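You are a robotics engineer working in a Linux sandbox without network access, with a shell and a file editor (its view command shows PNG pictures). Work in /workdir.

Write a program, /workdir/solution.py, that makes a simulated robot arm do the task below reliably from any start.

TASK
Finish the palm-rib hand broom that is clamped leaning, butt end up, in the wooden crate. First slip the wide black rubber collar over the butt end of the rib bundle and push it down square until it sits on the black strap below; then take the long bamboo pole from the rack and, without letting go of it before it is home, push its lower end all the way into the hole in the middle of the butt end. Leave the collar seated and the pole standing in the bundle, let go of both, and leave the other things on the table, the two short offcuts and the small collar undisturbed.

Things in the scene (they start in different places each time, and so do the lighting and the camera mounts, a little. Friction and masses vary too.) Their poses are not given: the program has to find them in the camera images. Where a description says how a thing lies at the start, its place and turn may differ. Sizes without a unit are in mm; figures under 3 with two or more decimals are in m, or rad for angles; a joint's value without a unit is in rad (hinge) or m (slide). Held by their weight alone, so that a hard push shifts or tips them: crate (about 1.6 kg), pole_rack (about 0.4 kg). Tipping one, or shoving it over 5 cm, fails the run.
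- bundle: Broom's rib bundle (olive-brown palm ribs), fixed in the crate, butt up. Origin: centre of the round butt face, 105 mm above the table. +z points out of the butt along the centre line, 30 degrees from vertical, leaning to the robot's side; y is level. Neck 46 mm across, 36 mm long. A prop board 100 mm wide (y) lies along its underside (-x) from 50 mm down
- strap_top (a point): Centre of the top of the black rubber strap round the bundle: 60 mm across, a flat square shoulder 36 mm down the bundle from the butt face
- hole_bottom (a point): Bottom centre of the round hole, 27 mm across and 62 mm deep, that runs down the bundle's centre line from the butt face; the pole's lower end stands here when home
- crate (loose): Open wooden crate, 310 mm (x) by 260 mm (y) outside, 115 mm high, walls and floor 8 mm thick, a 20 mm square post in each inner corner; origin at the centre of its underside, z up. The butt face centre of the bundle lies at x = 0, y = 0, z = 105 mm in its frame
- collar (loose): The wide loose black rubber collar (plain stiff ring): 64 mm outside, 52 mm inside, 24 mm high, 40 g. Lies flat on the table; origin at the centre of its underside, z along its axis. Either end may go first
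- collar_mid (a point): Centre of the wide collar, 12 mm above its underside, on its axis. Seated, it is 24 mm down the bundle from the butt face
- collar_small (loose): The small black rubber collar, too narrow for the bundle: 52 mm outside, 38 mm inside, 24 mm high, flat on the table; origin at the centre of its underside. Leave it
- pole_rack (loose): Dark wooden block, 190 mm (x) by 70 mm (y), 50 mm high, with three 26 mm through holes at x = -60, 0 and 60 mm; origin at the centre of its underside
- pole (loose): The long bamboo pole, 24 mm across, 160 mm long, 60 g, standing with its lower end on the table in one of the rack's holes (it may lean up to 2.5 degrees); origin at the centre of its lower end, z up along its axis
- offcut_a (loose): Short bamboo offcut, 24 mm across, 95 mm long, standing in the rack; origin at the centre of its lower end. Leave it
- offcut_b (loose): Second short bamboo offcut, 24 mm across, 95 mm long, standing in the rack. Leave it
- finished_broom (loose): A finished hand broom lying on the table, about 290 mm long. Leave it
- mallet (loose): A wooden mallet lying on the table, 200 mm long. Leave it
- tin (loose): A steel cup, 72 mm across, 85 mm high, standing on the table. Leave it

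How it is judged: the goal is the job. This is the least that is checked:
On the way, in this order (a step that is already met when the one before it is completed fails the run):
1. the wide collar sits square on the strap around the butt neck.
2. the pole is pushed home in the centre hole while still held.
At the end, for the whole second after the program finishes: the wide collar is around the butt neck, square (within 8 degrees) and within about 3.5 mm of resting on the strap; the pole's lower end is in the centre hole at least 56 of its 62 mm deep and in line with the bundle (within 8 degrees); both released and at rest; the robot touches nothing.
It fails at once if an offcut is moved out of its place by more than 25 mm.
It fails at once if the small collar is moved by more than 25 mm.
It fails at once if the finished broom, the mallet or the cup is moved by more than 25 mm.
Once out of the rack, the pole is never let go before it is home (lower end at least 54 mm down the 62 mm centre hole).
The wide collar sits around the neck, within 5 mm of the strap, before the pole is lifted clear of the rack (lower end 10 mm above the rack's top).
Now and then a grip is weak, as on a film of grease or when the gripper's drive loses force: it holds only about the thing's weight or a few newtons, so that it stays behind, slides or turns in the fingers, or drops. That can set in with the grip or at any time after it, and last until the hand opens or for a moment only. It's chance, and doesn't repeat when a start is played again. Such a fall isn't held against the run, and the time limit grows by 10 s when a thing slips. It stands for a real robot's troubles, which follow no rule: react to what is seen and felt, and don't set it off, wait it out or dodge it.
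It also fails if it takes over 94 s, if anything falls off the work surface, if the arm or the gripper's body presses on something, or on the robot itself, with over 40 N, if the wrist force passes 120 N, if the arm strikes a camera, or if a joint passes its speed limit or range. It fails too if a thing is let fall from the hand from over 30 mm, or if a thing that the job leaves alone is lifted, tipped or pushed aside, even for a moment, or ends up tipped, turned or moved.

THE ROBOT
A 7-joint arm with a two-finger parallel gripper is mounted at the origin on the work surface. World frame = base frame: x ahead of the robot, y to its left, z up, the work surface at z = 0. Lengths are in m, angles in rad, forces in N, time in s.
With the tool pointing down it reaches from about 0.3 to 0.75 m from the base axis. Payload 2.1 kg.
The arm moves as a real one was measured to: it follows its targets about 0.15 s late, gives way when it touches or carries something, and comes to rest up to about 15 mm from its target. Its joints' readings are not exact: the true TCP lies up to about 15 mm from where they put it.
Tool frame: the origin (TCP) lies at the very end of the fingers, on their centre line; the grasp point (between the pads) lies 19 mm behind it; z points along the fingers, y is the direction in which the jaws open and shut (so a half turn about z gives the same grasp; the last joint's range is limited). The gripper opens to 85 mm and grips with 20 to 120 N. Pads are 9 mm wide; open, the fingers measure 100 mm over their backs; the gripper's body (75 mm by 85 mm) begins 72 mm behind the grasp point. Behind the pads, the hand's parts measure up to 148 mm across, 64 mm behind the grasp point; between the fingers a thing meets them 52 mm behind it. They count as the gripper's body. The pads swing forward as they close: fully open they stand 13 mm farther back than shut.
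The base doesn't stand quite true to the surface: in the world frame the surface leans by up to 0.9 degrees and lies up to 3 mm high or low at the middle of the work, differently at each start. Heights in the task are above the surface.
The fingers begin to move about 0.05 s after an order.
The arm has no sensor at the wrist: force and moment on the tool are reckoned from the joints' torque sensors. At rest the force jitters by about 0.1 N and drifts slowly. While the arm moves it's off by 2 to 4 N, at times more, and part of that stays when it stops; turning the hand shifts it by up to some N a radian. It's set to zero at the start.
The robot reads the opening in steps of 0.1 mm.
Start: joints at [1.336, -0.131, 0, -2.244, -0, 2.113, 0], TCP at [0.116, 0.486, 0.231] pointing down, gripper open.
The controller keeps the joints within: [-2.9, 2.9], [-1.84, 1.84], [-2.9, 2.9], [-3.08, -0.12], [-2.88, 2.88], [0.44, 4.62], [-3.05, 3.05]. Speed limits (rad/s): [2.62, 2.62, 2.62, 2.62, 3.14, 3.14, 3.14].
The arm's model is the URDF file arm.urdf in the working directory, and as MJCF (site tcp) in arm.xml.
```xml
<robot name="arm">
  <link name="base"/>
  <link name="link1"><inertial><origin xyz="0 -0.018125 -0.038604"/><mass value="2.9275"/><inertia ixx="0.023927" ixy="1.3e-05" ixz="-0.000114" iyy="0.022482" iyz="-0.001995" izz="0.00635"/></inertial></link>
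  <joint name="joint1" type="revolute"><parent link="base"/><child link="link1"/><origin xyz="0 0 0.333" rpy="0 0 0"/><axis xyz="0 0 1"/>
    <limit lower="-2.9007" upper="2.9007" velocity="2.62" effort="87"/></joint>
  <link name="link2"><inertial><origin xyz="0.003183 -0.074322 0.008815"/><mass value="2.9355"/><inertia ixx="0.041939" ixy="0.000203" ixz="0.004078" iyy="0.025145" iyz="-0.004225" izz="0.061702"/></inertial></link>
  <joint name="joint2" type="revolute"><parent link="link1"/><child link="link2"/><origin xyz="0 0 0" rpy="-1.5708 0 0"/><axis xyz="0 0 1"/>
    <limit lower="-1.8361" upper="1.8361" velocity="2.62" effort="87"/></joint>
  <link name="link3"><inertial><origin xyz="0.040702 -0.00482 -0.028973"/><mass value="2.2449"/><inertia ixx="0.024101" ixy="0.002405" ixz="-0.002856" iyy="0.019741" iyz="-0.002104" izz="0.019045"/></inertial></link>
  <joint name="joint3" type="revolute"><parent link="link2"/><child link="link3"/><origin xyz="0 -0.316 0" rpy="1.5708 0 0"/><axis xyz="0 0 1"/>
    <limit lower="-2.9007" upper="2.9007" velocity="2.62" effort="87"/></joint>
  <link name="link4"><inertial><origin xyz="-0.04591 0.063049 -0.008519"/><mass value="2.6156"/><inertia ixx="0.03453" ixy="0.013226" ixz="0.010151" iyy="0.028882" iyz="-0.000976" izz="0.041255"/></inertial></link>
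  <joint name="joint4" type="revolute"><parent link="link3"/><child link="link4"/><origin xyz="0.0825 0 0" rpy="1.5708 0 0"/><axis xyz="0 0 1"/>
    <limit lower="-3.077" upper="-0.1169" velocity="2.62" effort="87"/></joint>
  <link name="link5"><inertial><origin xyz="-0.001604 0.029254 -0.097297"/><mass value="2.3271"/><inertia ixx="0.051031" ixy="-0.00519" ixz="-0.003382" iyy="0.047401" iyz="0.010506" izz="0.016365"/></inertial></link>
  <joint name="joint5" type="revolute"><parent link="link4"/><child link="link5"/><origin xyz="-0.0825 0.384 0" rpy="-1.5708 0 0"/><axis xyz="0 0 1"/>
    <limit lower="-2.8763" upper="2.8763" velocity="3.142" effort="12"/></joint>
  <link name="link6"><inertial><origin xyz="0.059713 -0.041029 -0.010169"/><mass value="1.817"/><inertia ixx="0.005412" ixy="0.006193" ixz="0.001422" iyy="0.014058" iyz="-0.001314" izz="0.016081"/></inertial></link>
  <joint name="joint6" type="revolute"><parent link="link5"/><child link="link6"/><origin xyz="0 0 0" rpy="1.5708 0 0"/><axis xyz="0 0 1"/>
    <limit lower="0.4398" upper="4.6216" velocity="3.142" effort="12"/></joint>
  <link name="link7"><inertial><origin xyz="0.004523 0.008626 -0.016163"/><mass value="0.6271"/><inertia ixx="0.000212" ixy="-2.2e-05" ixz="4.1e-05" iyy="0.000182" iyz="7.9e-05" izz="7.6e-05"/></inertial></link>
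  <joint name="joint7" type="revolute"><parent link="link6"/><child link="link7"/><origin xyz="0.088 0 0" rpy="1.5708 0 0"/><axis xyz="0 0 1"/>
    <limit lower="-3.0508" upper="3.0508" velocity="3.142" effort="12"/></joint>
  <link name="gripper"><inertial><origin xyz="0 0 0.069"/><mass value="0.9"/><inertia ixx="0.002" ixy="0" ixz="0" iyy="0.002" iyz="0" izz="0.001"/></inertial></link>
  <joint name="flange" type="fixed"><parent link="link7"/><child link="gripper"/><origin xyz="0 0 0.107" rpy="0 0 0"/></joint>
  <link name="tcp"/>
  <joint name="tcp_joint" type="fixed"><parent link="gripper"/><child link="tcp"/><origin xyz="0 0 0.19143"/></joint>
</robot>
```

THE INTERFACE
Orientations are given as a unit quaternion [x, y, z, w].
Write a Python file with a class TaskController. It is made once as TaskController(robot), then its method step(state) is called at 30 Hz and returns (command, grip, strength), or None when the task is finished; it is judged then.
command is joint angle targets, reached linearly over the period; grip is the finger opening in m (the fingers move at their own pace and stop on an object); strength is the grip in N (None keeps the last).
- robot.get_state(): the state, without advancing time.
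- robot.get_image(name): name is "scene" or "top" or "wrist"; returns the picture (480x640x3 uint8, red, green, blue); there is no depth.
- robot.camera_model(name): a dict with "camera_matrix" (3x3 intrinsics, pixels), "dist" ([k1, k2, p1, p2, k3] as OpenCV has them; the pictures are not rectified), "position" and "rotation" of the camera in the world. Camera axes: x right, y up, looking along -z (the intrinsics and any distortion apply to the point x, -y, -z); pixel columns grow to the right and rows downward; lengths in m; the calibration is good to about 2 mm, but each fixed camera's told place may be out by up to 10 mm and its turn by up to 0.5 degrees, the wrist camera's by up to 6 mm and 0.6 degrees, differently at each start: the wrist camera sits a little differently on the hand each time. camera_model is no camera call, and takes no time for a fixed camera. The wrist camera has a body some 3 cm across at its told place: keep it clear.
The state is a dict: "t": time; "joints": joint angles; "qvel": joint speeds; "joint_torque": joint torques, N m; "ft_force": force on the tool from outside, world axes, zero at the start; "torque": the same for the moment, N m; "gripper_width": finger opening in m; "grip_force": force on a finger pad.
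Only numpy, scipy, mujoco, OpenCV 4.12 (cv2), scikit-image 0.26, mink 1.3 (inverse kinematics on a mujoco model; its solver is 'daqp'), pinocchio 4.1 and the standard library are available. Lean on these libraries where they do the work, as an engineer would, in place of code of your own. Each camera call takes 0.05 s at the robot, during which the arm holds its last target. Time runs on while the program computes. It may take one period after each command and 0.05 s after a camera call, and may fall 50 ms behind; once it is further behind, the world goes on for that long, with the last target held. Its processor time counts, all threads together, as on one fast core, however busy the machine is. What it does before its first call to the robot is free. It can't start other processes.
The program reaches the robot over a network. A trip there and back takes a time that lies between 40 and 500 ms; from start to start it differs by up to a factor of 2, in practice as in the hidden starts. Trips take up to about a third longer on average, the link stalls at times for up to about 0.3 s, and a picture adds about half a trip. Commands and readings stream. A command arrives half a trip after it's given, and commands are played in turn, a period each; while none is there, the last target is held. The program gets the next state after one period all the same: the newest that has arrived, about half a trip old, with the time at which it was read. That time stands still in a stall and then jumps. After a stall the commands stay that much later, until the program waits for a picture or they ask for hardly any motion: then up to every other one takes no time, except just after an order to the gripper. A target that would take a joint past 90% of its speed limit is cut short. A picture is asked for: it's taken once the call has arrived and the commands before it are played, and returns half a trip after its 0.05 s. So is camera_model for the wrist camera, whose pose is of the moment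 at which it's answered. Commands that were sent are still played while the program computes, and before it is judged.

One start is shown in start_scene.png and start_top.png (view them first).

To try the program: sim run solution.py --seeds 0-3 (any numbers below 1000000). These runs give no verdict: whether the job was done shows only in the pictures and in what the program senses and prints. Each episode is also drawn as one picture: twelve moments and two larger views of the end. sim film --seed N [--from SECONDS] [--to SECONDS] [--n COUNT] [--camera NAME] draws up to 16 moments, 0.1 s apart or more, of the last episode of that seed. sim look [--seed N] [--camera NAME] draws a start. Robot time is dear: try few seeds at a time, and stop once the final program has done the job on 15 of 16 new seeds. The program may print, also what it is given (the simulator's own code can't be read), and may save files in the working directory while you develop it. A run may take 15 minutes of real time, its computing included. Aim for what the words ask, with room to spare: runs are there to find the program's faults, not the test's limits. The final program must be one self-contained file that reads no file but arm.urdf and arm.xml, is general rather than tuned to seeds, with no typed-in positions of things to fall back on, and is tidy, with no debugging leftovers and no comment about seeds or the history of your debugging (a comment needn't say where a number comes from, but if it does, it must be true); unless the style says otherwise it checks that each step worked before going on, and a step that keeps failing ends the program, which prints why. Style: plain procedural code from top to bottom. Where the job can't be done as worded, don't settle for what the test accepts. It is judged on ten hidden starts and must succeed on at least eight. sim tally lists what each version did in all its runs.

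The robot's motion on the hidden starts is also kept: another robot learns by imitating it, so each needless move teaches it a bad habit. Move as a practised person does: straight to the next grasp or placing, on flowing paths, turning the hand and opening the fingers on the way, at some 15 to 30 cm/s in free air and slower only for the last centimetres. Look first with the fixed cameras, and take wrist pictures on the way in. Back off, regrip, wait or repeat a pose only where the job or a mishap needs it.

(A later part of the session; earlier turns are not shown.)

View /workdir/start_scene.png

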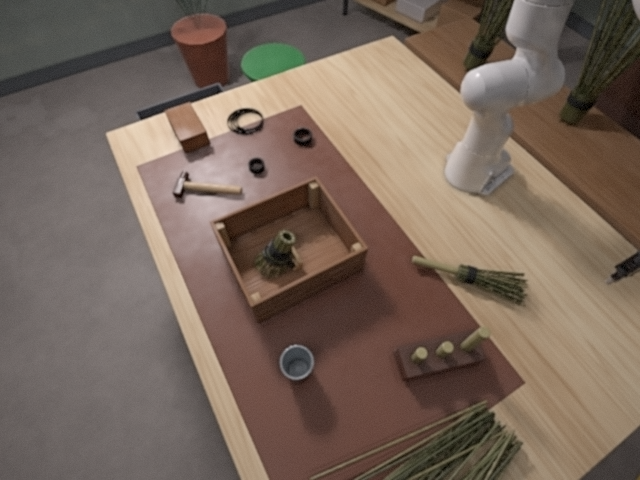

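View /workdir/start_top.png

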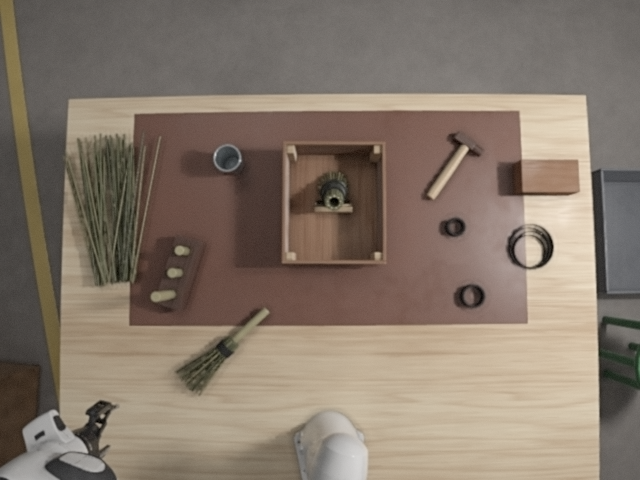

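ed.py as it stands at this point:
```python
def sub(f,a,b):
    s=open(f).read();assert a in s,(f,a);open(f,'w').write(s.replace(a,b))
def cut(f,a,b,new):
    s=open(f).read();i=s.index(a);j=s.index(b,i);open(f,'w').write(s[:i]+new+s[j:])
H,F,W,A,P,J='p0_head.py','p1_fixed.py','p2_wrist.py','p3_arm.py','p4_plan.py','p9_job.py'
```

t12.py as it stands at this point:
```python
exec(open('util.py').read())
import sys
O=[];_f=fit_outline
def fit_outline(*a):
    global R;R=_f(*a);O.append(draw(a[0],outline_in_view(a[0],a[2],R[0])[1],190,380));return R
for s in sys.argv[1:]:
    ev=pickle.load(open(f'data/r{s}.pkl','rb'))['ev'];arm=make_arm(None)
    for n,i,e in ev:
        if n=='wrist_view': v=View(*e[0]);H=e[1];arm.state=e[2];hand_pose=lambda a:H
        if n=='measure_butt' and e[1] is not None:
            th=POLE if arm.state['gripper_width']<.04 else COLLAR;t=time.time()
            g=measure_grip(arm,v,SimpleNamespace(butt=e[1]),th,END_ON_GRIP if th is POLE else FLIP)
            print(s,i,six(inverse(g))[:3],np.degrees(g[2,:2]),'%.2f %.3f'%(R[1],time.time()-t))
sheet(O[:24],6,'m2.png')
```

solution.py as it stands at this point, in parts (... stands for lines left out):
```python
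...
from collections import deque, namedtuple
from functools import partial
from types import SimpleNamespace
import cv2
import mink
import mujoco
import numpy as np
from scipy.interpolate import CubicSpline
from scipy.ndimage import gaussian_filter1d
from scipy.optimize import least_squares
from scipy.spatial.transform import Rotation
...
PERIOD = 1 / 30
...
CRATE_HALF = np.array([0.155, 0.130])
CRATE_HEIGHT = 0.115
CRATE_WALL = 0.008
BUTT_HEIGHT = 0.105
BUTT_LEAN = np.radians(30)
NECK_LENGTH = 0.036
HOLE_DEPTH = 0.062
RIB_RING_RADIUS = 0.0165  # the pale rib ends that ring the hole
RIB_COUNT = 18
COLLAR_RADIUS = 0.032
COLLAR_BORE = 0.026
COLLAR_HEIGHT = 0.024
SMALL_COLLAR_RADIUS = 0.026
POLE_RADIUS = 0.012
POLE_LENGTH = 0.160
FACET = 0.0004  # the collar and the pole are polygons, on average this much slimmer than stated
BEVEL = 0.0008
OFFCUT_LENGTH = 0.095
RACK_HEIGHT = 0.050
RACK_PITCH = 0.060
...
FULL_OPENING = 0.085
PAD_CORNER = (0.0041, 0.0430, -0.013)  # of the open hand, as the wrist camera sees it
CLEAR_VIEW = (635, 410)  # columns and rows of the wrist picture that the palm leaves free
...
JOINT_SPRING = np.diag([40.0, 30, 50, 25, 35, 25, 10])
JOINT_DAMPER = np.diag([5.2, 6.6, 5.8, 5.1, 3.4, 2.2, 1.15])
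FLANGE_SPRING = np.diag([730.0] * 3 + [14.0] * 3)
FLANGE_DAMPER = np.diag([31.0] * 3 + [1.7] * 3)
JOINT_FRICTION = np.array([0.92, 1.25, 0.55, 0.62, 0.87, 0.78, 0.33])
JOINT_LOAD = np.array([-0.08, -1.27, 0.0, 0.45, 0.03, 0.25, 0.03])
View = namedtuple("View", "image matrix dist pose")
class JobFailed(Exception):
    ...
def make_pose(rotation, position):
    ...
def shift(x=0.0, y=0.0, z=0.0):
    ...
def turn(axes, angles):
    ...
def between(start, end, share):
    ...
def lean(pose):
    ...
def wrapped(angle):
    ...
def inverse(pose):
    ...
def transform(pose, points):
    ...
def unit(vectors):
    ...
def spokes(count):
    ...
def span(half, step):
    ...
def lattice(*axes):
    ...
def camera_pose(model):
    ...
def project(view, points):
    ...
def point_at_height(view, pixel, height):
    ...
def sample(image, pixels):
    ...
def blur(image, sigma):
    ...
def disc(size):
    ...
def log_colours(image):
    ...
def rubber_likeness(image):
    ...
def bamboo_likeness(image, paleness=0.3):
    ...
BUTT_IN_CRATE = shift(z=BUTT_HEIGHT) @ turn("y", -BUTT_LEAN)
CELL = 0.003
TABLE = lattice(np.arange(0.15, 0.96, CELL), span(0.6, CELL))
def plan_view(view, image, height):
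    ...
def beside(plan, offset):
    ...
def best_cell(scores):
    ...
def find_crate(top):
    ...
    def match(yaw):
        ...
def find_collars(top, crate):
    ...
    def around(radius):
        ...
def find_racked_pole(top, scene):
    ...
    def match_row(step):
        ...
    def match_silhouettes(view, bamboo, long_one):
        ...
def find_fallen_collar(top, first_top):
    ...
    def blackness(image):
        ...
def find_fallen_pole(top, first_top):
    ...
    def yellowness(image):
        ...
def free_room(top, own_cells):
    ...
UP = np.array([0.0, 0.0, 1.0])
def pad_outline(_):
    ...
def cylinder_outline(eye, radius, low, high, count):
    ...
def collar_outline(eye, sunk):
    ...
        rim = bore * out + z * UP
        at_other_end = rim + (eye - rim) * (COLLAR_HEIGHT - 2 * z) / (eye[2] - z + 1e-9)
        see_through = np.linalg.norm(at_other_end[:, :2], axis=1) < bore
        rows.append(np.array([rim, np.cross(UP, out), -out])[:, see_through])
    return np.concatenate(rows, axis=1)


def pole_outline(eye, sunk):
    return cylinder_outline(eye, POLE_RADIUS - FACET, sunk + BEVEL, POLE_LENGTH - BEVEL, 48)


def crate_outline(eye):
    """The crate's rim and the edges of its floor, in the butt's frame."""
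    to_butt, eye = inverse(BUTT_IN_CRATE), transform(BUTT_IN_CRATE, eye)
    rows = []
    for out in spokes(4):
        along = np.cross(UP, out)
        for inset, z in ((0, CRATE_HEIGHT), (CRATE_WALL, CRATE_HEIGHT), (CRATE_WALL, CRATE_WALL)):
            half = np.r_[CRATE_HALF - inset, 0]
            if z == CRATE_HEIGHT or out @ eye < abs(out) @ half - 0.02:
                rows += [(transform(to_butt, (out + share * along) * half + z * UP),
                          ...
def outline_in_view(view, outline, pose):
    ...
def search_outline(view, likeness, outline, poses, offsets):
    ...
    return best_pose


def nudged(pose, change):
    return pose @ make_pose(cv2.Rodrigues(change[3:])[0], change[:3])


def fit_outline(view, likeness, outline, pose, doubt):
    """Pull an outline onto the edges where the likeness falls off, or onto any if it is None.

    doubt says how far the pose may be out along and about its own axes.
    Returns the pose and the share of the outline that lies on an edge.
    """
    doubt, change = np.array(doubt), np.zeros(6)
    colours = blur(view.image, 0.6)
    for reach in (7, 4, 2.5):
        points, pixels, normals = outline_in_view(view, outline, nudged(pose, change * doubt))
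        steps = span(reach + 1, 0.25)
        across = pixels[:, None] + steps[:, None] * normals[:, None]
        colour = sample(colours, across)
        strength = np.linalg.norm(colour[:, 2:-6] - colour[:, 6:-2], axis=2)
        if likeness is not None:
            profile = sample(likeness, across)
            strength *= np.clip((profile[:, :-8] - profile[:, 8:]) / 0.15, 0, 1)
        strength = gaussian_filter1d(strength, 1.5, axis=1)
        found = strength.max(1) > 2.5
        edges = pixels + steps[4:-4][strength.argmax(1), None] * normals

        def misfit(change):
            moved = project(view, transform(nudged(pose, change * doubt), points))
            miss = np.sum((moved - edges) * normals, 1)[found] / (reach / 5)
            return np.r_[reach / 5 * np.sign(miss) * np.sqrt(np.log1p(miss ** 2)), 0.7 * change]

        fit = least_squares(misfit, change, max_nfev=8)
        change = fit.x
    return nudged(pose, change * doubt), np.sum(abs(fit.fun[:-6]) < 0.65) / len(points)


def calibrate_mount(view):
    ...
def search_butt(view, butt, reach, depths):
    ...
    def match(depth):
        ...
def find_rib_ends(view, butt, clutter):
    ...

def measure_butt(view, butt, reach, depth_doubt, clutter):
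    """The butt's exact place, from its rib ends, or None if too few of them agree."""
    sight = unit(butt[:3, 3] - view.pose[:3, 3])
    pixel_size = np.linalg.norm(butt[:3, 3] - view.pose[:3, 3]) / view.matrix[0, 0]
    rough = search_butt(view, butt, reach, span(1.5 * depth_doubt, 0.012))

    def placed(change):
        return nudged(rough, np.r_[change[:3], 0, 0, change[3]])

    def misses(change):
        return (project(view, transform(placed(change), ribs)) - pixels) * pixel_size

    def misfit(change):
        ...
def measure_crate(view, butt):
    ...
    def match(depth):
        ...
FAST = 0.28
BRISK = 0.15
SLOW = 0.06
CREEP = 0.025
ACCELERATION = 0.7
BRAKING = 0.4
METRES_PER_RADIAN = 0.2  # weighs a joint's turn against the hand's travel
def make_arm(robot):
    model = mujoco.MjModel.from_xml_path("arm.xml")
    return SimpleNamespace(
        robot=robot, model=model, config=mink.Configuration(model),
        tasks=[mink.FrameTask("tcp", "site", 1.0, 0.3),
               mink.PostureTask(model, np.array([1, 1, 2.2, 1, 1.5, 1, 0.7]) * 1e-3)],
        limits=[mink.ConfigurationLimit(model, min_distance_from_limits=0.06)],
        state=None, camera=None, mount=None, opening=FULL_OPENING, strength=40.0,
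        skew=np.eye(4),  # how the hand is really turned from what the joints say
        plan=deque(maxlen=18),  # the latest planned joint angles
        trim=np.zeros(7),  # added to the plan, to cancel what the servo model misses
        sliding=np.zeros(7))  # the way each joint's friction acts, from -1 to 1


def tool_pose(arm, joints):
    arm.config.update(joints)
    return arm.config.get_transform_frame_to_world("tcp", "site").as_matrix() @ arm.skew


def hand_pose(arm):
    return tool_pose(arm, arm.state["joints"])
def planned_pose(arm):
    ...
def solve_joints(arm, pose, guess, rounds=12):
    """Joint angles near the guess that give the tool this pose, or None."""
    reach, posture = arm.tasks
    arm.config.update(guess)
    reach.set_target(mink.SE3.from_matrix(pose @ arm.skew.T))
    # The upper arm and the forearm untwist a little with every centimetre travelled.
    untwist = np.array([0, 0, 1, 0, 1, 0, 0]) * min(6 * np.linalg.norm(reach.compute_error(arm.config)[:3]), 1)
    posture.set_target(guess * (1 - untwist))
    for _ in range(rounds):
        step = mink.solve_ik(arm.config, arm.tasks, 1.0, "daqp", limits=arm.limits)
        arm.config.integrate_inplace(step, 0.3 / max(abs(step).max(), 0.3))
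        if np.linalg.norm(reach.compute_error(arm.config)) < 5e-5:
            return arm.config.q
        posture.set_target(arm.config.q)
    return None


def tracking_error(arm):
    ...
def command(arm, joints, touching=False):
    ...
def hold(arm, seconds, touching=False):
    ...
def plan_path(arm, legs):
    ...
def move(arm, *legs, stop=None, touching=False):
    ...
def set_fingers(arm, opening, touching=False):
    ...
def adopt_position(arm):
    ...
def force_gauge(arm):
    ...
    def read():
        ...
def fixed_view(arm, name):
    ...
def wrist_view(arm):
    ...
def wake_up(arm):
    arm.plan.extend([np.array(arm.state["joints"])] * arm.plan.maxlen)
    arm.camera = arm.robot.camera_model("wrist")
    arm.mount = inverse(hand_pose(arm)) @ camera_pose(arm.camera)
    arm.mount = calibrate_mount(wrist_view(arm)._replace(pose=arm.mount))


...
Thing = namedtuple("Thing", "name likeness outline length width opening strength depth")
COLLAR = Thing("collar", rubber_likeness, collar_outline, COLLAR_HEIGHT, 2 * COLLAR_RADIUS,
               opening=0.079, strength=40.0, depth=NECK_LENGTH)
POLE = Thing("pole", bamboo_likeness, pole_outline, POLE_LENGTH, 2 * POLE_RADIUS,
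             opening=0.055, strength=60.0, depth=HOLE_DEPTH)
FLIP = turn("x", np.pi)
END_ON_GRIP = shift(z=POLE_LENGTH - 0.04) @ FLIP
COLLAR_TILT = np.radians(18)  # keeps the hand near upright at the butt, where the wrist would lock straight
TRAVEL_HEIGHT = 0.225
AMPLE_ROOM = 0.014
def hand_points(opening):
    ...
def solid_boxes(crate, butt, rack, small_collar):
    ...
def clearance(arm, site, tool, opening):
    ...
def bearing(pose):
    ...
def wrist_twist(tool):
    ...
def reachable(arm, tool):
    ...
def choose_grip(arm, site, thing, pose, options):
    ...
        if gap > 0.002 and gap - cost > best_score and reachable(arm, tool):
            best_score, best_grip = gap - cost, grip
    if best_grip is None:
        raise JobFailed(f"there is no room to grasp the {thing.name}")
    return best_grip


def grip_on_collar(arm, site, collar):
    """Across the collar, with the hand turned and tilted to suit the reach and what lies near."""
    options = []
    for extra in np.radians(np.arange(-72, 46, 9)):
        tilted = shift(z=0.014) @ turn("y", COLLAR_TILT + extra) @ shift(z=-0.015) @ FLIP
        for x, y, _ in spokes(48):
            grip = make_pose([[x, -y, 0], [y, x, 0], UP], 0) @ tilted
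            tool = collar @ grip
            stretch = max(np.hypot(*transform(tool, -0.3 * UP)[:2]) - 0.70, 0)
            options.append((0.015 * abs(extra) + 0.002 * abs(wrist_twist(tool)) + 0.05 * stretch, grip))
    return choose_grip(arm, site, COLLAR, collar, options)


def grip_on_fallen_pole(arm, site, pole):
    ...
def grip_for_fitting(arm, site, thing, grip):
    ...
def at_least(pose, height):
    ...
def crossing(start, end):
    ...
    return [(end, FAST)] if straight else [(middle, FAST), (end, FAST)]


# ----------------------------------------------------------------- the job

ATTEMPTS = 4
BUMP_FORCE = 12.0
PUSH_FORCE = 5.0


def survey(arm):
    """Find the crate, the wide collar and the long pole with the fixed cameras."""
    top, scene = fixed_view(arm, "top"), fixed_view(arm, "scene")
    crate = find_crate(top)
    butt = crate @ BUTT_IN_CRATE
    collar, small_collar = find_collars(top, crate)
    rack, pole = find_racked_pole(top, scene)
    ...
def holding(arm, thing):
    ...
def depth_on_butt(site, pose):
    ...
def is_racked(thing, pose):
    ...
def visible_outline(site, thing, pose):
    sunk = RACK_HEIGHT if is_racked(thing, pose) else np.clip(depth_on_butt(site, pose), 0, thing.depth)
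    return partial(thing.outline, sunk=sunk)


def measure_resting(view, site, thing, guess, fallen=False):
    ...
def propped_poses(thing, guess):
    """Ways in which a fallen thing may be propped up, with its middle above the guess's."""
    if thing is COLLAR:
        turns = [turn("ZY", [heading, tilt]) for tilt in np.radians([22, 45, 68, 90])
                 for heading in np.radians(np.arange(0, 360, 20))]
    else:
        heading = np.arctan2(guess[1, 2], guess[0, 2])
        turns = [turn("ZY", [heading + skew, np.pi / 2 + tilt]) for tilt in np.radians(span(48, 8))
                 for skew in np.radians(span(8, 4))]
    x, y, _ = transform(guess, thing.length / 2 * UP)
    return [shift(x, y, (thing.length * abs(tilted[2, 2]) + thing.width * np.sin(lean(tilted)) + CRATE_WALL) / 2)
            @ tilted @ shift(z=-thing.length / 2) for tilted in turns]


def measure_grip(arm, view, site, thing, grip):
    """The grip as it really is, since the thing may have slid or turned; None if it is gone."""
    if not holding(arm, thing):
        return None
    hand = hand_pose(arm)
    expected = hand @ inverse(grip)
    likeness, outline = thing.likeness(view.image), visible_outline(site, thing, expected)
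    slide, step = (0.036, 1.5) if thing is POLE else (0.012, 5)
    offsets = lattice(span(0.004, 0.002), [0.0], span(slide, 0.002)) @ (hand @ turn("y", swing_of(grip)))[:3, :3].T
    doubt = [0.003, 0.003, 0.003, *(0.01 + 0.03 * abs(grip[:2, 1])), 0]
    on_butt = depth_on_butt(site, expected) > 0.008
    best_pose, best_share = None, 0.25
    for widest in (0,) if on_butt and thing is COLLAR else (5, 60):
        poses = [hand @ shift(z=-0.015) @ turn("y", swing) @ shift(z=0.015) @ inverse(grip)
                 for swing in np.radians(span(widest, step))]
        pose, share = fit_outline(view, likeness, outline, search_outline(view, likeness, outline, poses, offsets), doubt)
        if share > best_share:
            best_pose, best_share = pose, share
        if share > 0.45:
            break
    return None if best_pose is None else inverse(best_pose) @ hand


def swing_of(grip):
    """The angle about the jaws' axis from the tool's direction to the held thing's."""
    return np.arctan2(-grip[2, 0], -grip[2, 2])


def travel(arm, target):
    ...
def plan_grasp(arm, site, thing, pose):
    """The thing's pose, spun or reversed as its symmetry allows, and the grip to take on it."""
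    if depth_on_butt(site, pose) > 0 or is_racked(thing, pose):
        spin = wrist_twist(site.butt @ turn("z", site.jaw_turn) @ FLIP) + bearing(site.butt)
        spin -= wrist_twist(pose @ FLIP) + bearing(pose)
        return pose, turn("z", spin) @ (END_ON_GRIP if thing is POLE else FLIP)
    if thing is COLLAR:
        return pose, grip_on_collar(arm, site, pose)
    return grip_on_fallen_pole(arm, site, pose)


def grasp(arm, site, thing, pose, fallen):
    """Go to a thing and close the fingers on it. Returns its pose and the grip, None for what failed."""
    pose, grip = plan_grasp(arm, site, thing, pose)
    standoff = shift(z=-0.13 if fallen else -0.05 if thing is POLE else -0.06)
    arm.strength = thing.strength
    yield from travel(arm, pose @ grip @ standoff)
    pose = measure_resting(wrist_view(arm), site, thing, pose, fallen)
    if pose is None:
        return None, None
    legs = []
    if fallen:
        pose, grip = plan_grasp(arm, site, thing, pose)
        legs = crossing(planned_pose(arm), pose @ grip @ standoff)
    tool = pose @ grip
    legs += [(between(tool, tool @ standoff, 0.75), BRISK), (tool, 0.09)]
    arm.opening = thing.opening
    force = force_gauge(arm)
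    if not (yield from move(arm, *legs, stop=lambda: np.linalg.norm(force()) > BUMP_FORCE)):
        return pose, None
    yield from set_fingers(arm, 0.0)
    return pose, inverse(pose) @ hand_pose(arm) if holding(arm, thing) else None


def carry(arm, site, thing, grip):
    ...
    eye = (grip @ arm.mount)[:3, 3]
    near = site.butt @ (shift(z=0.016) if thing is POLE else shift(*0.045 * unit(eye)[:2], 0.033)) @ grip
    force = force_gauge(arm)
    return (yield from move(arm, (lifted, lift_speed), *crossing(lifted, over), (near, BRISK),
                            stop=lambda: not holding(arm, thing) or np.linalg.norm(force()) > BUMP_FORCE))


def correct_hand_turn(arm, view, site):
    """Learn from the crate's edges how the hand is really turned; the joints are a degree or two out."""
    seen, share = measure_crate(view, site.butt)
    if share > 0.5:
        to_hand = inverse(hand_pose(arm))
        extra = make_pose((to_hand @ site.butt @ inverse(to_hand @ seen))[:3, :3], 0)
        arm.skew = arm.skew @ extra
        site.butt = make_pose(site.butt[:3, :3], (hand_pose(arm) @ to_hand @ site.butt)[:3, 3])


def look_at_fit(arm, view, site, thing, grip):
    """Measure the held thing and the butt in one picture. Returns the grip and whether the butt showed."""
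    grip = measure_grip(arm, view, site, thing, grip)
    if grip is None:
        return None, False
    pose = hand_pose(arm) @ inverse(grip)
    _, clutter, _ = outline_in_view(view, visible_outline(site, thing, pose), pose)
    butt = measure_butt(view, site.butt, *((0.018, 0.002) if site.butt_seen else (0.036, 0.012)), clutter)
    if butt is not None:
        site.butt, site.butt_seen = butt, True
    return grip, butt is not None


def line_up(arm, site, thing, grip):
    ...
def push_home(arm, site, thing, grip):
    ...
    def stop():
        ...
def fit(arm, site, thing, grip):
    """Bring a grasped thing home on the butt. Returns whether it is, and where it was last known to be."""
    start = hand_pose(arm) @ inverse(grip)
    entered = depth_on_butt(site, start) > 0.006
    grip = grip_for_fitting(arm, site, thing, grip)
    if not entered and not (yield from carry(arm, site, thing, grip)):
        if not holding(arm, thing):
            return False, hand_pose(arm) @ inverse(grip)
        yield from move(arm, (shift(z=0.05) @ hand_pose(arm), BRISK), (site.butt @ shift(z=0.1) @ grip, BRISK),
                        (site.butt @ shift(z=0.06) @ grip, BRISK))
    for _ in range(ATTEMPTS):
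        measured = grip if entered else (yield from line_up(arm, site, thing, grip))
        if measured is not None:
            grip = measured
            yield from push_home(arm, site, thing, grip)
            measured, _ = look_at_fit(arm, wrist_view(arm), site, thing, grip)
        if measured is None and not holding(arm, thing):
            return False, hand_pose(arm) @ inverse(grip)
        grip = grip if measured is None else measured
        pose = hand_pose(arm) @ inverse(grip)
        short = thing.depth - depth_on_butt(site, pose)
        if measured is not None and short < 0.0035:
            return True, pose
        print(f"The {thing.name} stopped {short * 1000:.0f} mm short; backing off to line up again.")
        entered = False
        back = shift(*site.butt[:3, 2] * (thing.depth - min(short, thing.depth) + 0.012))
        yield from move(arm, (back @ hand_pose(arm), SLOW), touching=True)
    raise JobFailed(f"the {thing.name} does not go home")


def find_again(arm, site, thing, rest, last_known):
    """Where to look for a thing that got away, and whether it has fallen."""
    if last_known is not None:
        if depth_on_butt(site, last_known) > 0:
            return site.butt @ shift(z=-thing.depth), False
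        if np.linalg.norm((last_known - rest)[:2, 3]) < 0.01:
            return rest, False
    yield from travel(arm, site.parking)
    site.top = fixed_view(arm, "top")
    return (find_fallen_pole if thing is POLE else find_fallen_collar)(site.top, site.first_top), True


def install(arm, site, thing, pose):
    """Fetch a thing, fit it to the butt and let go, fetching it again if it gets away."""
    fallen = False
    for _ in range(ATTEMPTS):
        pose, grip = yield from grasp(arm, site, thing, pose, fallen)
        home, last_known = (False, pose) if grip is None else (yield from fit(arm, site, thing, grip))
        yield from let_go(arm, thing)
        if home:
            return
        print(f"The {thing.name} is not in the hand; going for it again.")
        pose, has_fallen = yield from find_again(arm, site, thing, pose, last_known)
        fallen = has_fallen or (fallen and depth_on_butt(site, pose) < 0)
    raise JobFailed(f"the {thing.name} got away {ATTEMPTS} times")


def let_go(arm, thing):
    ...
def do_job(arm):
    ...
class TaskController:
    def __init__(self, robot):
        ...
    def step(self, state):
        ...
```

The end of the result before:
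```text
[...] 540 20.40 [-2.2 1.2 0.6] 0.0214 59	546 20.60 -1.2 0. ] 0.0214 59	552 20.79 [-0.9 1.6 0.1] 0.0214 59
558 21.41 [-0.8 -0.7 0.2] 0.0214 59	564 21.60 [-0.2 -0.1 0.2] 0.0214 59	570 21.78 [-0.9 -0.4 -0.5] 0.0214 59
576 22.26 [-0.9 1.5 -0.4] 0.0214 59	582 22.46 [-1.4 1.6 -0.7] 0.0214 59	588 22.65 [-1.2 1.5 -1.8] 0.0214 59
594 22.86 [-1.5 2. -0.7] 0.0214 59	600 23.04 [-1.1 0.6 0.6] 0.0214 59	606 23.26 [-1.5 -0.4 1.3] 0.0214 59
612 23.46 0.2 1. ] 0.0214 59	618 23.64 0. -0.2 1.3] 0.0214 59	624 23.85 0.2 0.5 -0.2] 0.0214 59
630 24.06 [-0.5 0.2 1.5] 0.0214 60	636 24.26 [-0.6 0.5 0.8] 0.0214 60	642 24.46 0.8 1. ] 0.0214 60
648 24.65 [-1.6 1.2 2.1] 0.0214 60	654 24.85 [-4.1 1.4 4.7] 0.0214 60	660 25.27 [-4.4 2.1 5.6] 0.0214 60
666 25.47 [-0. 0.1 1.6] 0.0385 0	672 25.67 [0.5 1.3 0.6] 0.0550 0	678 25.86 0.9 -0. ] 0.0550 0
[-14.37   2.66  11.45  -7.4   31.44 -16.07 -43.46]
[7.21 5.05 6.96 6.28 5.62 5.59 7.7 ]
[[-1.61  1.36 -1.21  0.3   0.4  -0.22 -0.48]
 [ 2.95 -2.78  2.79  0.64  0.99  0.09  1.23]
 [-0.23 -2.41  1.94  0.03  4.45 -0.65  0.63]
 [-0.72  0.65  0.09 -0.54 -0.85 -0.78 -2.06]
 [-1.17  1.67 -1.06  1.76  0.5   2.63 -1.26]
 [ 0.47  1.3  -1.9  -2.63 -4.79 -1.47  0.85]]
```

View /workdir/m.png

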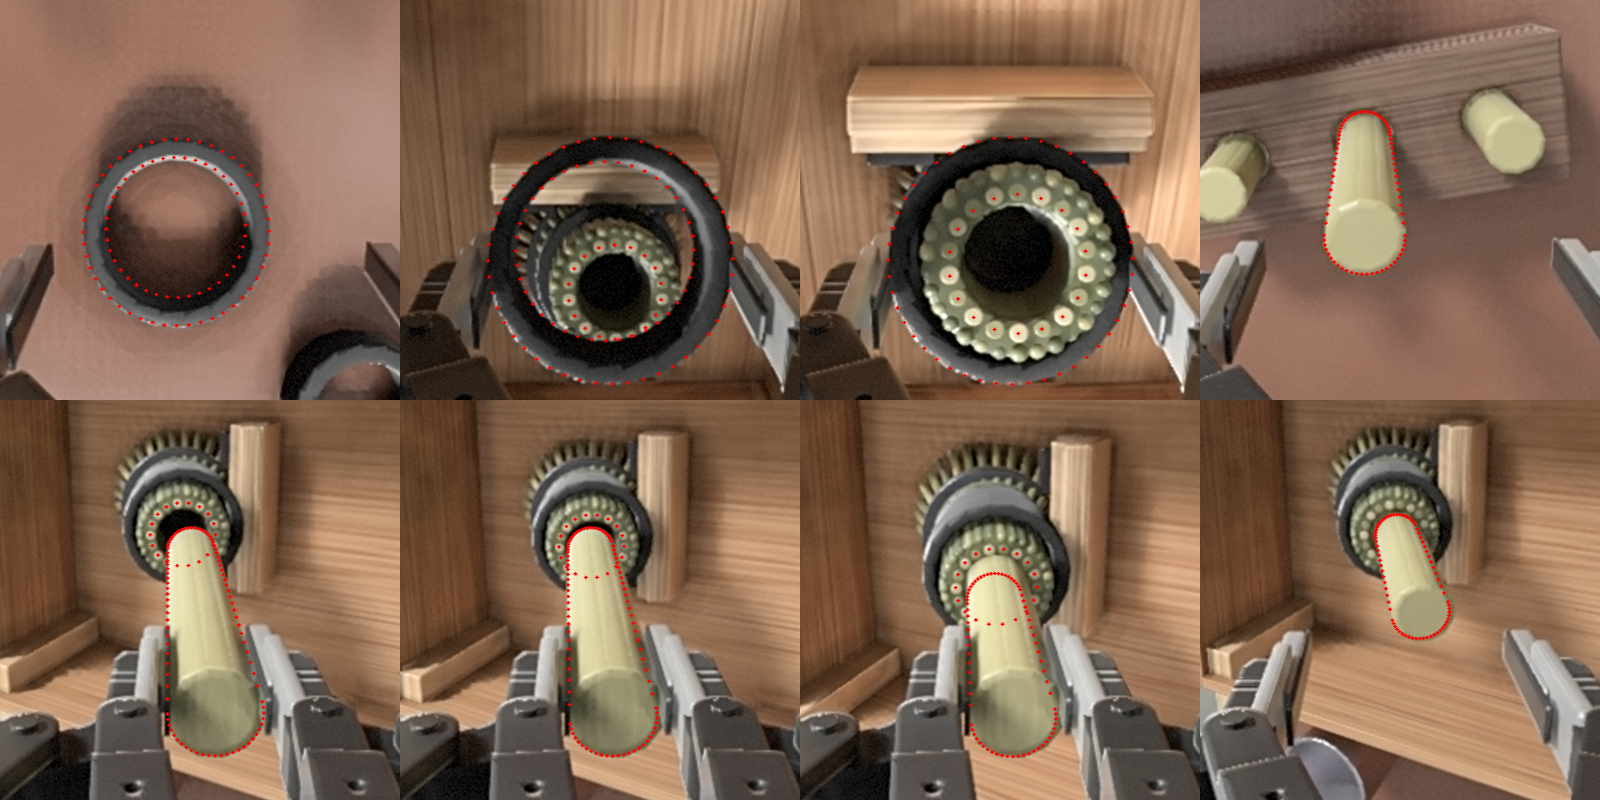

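```bash
cd /workdir; python3 - <<'E'
from ed import *
sub(H,"\nView =","# What the joints' readings usually fall short of the true angles, fitted to wrist pictures.\nJOINT_OFFSETS = np.array([-0.014, 0.003, 0.011, -0.007, 0.030, -0.016, -0.042])\n\nView =")
sub(A," @ arm.skew.T","");sub(A," @ arm.skew","")
cut(A,"        skew=","        plan=","        offsets=np.zeros(7),  # true joint angles less their readings\n")
sub(A,"def tool_pose(arm, joints):\n    arm.config.update(joints)","def tool_pose(arm, joints):\n    arm.config.update(joints + arm.offsets)")
sub(A,"arm.config.update(guess)","arm.config.update(guess + arm.offsets)");sub(A,"set_target(guess * (1","set_target(arm.config.q * (1");sub(A,"return arm.config.q\n","return arm.config.q - arm.offsets\n")
sub(A,"pose=arm.mount))\n","pose=arm.mount))\n    arm.offsets = JOINT_OFFSETS\n")
sub(A,"limits=0.06","limits=0.07")
sub(W,"outline, pose, doubt):","outline, pose, doubt, pivot=np.eye(4)):")
sub(W,"along and about its own axes.","along and about the axes of pivot, a frame on the thing.")
sub(W,"    doubt, change = np.array(doubt), np.zeros(6)\n","    at_pivot, back = pose @ pivot, inverse(pivot)\n\n    def placed(change):\n        return nudged(at_pivot, change * doubt) @ back\n\n    change = np.zeros(6)\n")
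sub(W,"nudged(pose, change * doubt)","placed(change)")
sub(W,"def pole_outline(eye, sunk):\n    return cylinder_outline(eye, POLE_RADIUS - FACET, sunk + BEVEL, POLE_LENGTH - BEVEL, 48)\n",'''def pole_outline(eye, sunk):
    return cylinder_outline(eye, POLE_RADIUS - FACET, sunk + BEVEL, POLE_LENGTH - BEVEL, 48)


def planted_pole_outline(eye, sunk):
    """Without the pole's foot, which does not stand out against the butt."""
    rows = pole_outline(eye, sunk)
    return rows[:, rows[0, :, 2] > sunk + 0.02]
''')
sub(J,"    return partial(thing.outline, sunk=sunk)","    planted = thing is POLE and depth_on_butt(site, pose) > ENTERED\n    return partial(planted_pole_outline if planted else thing.outline, sunk=sunk)")
sub(J,"PUSH_FORCE = 5.0\n","PUSH_FORCE = 5.0\nFIRM_GRIP = 10.0\nENTERED = 0.007  # from this depth on, the butt guides a thing\n")
cut(J,"    slide, step = (0.036","def swing_of",'''    pads = shift(z=-0.016)
    # The round pole stays between the narrow pads only if it is centred on them.
    slide, step, aside = (0.034, 1.5, 0.0004) if thing is POLE else (0.012, 5, 0.004)
    offsets = lattice(span(aside, 0.002), [0.0], span(slide, 0.002)) @ (hand @ turn("y", swing_of(grip)))[:3, :3].T
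    guided = depth_on_butt(site, expected) > ENTERED
    doubt = [aside + 0.002 * abs(grip[2, 0]), 0.0005, 0.003, 0.004, 0.003 if guided else 0.03, 0.01 * abs(grip[2, 0])]
    swing_groups = [[0]] if guided else [[0], [step], [-step], span(8, step), span(60, step)]
    best_pose, best_share = None, 0.2
    for swings in swing_groups:
        poses = [hand @ pads @ turn("y", swing) @ inverse(grip @ pads) for swing in np.radians(swings)]
        rough = search_outline(view, likeness, outline, poses, offsets)
        pose, share = fit_outline(view, likeness, outline, rough, doubt, inverse(rough) @ hand @ pads)
        if share > best_share + 0.05:
            best_pose, best_share = pose, share
        if best_share > 0.65:
            break
    return None if best_pose is None else inverse(best_pose) @ hand


''')
cut(J,"        to_hand = inverse(hand_pose(arm))","def look_at_fit",'''        to_hand = inverse(hand_pose(arm))
        turning = arm.config.get_frame_jacobian("tcp", "site")[3:]
        error = Rotation.from_matrix((to_hand @ site.butt @ inverse(to_hand @ seen))[:3, :3]).as_rotvec()
        arm.offsets = arm.offsets + turning.T @ np.linalg.solve(turning @ turning.T + 0.2 * np.eye(3), error)
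        site.butt = make_pose(site.butt[:3, :3], (hand_pose(arm) @ to_hand @ site.butt)[:3, 3])


''')
sub(J,"a degree or two out","a little out")
cut(J,"def grasp(","def correct_hand_turn",'''def grasp(arm, site, thing, pose, grip, fallen):
    """Go to a thing and close the fingers on it. Returns its pose (None if it is not there) and the grip."""
    standoff = shift(z=-0.13 if fallen else -0.05 if thing is POLE else -0.06)
    arm.strength = thing.strength
    yield from travel(arm, pose @ grip @ standoff)
    seen = measure_resting(wrist_view(arm), site, thing, pose, fallen)
    if seen is None:
        return None, grip
    legs = []
    if fallen:
        # What lies round it is known from the top camera, so plan where that camera put it.
        to_top = shift(*((pose - seen) @ [0, 0, thing.length / 2, 1])[:2])
        pose, grip = plan_grasp(arm, site, thing, to_top @ seen)
        seen = inverse(to_top) @ pose
        legs = crossing(planned_pose(arm), seen @ grip @ standoff)
    tool = seen @ grip
    legs += [(between(tool, tool @ standoff, 0.75), BRISK), (tool, 0.09)]
    arm.opening = thing.opening
    force = force_gauge(arm)
    if (yield from move(arm, *legs, stop=lambda: np.linalg.norm(force()) > BUMP_FORCE)):
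        yield from set_fingers(arm, 0.0)
    return seen, grip


def carry(arm, site, thing, grip):
    """Lift the thing clear and bring it to just short of the butt. False if it was lost or put back."""
    start = planned_pose(arm)
    racked = is_racked(thing, start @ inverse(grip))
    lift = (start @ shift(z=-0.18), BRISK) if racked else (at_least(start, 0.2), FAST)
    over = site.butt @ shift(z=0.1) @ grip
    # The collar waits farther off, on the camera's line of sight, so that the butt shows through it.
    eye = (grip @ arm.mount)[:3, 3]
    near = site.butt @ (shift(z=0.016) if thing is POLE else shift(*0.045 * unit(eye)[:2], 0.033)) @ grip
    force = force_gauge(arm)

    def can_put_back(margin):
        *aside, up = (planned_pose(arm) - start)[:3, 3]
        return np.hypot(*aside) < 0.003 + margin and (thing is COLLAR or (racked and up < 0.03 + margin))

    def trouble():
        return (not holding(arm, thing) or np.linalg.norm(force()) > BUMP_FORCE
                or (arm.state["grip_force"] < FIRM_GRIP and can_put_back(0)))

    if (yield from move(arm, lift, *crossing(lift[0], over), (near, BRISK), stop=trouble)):
        return True
    if not holding(arm, thing):
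        return False
    if can_put_back(0.02):
        yield from move(arm, (between(start, planned_pose(arm), 0.3), BRISK), (start, SLOW),
                        stop=lambda: not holding(arm, thing) or np.linalg.norm(force()) > BUMP_FORCE)
        return False
    yield from move(arm, (shift(z=0.06) @ hand_pose(arm), BRISK), (over, BRISK), (between(over, near, 0.5), BRISK))
    return True


''')
cut(J,"    start = hand_pose(arm) @ inverse(grip)\n    entered","    for _ in range(ATTEMPTS):\n        measured",'''    entered = depth_on_butt(site, hand_pose(arm) @ inverse(grip)) > ENTERED
    grip = grip_for_fitting(arm, site, thing, grip)
    if not entered and not (yield from carry(arm, site, thing, grip)):
        return False, hand_pose(arm) @ inverse(grip)
''')
cut(J,"    if depth_on_butt(site, pose) > 0 or is_racked","    if thing is COLLAR:\n        return pose, grip_on",'''    if depth_on_butt(site, pose) > 0:
        grip = END_ON_GRIP if thing is POLE else collar_grip(COLLAR_TILT)
        return make_pose(site.butt[:3, :3], pose[:3, 3]), grip_for_fitting(arm, site, thing, grip)
    if is_racked(thing, pose):
        return pose, turn("z", np.arctan2(site.butt[1, 0], site.butt[0, 0]) + site.jaw_turn) @ END_ON_GRIP
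''')
sub(P,'shift(z=0.014) @ turn("y", COLLAR_TILT + extra) @ shift(z=-0.015) @ FLIP','collar_grip(COLLAR_TILT + extra)')
sub(P,"def grip_on_collar",'def collar_grip(tilt):\n    return shift(z=0.014) @ turn("y", tilt) @ shift(z=-0.015) @ FLIP\n\n\ndef grip_on_collar')
cut(J,"def find_again","class TaskController",'''def let_go(arm, thing, pushing):
    """Open the fingers, easing off a push so that the arm does not spring forward."""
    if pushing:
        for joints in np.linspace(arm.plan[-1], arm.state["joints"], 5)[1:]:
            yield command(arm, joints, touching=True)
    yield from set_fingers(arm, thing.opening, touching=pushing)
    if arm.state["gripper_width"] < thing.width + 0.004:
        raise JobFailed("the fingers do not open")


def find_fallen(arm, site, thing):
    """Take the arm out of the top camera's way and look for the thing."""
    yield from travel(arm, site.parking)
    site.top = fixed_view(arm, "top")
    return (find_fallen_pole if thing is POLE else find_fallen_collar)(site.top, site.first_top)


def install(arm, site, thing, pose):
    """Fetch a thing, fit it to the butt and let go, fetching it again if it gets away."""
    pose, grip = plan_grasp(arm, site, thing, pose)
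    fallen = False
    for _ in range(ATTEMPTS):
        pose, grip = yield from grasp(arm, site, thing, pose, grip, fallen)
        home, last_known = (yield from fit(arm, site, thing, grip)) if holding(arm, thing) else (False, pose)
        yield from let_go(arm, thing, pushing=home)
        if home:
            return
        print(f"No firm hold on the {thing.name}; going for it again.")
        on_butt = last_known is not None and depth_on_butt(site, last_known) > 0
        stayed = last_known is not None and np.linalg.norm((last_known - pose)[:2, 3]) < 0.012
        fallen = not (on_butt or stayed)
        if not stayed:
            pose = site.butt @ shift(z=-thing.depth) if on_butt else (yield from find_fallen(arm, site, thing))
            pose, grip = plan_grasp(arm, site, thing, pose)
    raise JobFailed(f"the {thing.name} got away {ATTEMPTS} times")


def do_job(arm):
    wake_up(arm)
    site, collar, pole = survey(arm)
    yield from install(arm, site, COLLAR, collar)
    yield from install(arm, site, POLE, pole)
    yield from move(arm, (planned_pose(arm) @ shift(z=-0.09), FAST))
    yield from hold(arm, 0.1)
    print("Done: the collar is seated and the pole stands in the bundle.")


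''')
sub('t12.py',"END_ON_GRIP if th is POLE else FLIP","END_ON_GRIP if th is POLE else collar_grip(COLLAR_TILT)")
sub('t12.py',"if n=='measure_butt' and e[1] is not None:","if n=='measure_butt' and e[1] is not None and arm.state['gripper_width']<.04:")
E
python3 t12.py 0 1 2 3 6 7
```

```text
0 633 [  2.65   0.44 117.79] [-1.04 -0.18] 0.85 0.032
0 651 [  2.66   0.43 117.84] [-1.01 -0.17] 0.79 0.045
0 730 [  0.37   0.08 118.36] [-0.01 -0.06] 0.70 0.024
1 694 [-2.43  1.   87.08] [ 1.43 -0.49] 0.63 0.141
1 715 [  4.92   0.62 119.58] [-2.19 -0.31] 0.70 0.043
1 789 [ -0.07   0.04 120.89] [-0.01 -0.08] 0.78 0.020
2 596 [  3.45  -0.32 122.  ] [-1.4   0.32] 0.79 0.025
2 614 [  3.37  -0.3  122.12] [-1.33  0.31] 0.74 0.046
2 689 [  0.35   0.35 121.17] [-0.02 -0.08] 0.45 0.022
3 569 [ -1.8    0.29 121.7 ] [ 0.7  -0.11] 0.74 0.022
3 590 [ -1.85   0.36 121.78] [ 0.76 -0.14] 0.79 0.021
3 655 [ -0.05  -0.02 121.36] [0.01 0.01] 0.79 0.022
6 556 [  4.89   0.97 117.41] [-1.98 -0.23] 0.65 0.133
6 572 [  4.91   0.96 117.44] [-1.97 -0.22] 0.67 0.044
6 656 [  0.16   0.36 118.22] [ 0.01 -0.02] 0.53 0.021
7 527 [  3.56   0.05 120.63] [-1.54  0.06] 0.79 0.027
7 552 [  3.57   0.09 120.71] [-1.51  0.04] 0.80 0.044
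7 617 [  0.1   -0.09 121.57] [-0.    0.09] 0.76 0.021
7 639 [  0.07   0.   121.56] [0.   0.08] 0.78 0.021
7 676 [  3.59   0.12 120.64] [-1.54  0.03] 0.80 0.023
7 699 [  3.69   0.29 120.72] [-1.55 -0.03] 0.79 0.048
7 764 [  0.11  -0.04 121.55] [-0.01  0.07] 0.76 0.020
7 786 [  0.09   0.09 121.58] [0.   0.05] 0.74 0.021
7 824 [  3.52   0.13 120.64] [-1.5   0.02] 0.78 0.022
7 848 [  3.58   0.11 120.72] [-1.52  0.04] 0.79 0.046
7 911 [  0.15  -0.11 121.65] [0.  0.1] 0.79 0.023
7 933 [  0.07   0.06 121.54] [-0.    0.05] 0.76 0.022
7 971 [  3.6    0.09 120.66] [-1.55  0.05] 0.78 0.023
7 997 [  3.61   0.22 120.6 ] [-1.55 -0.01] 0.76 0.044
7 1029 [  3.69  -0.16 120.92] [-1.54  0.11] 0.77 0.026
7 1095 [  3.5    0.18 120.86] [-1.51 -0.  ] 0.71 0.022
```

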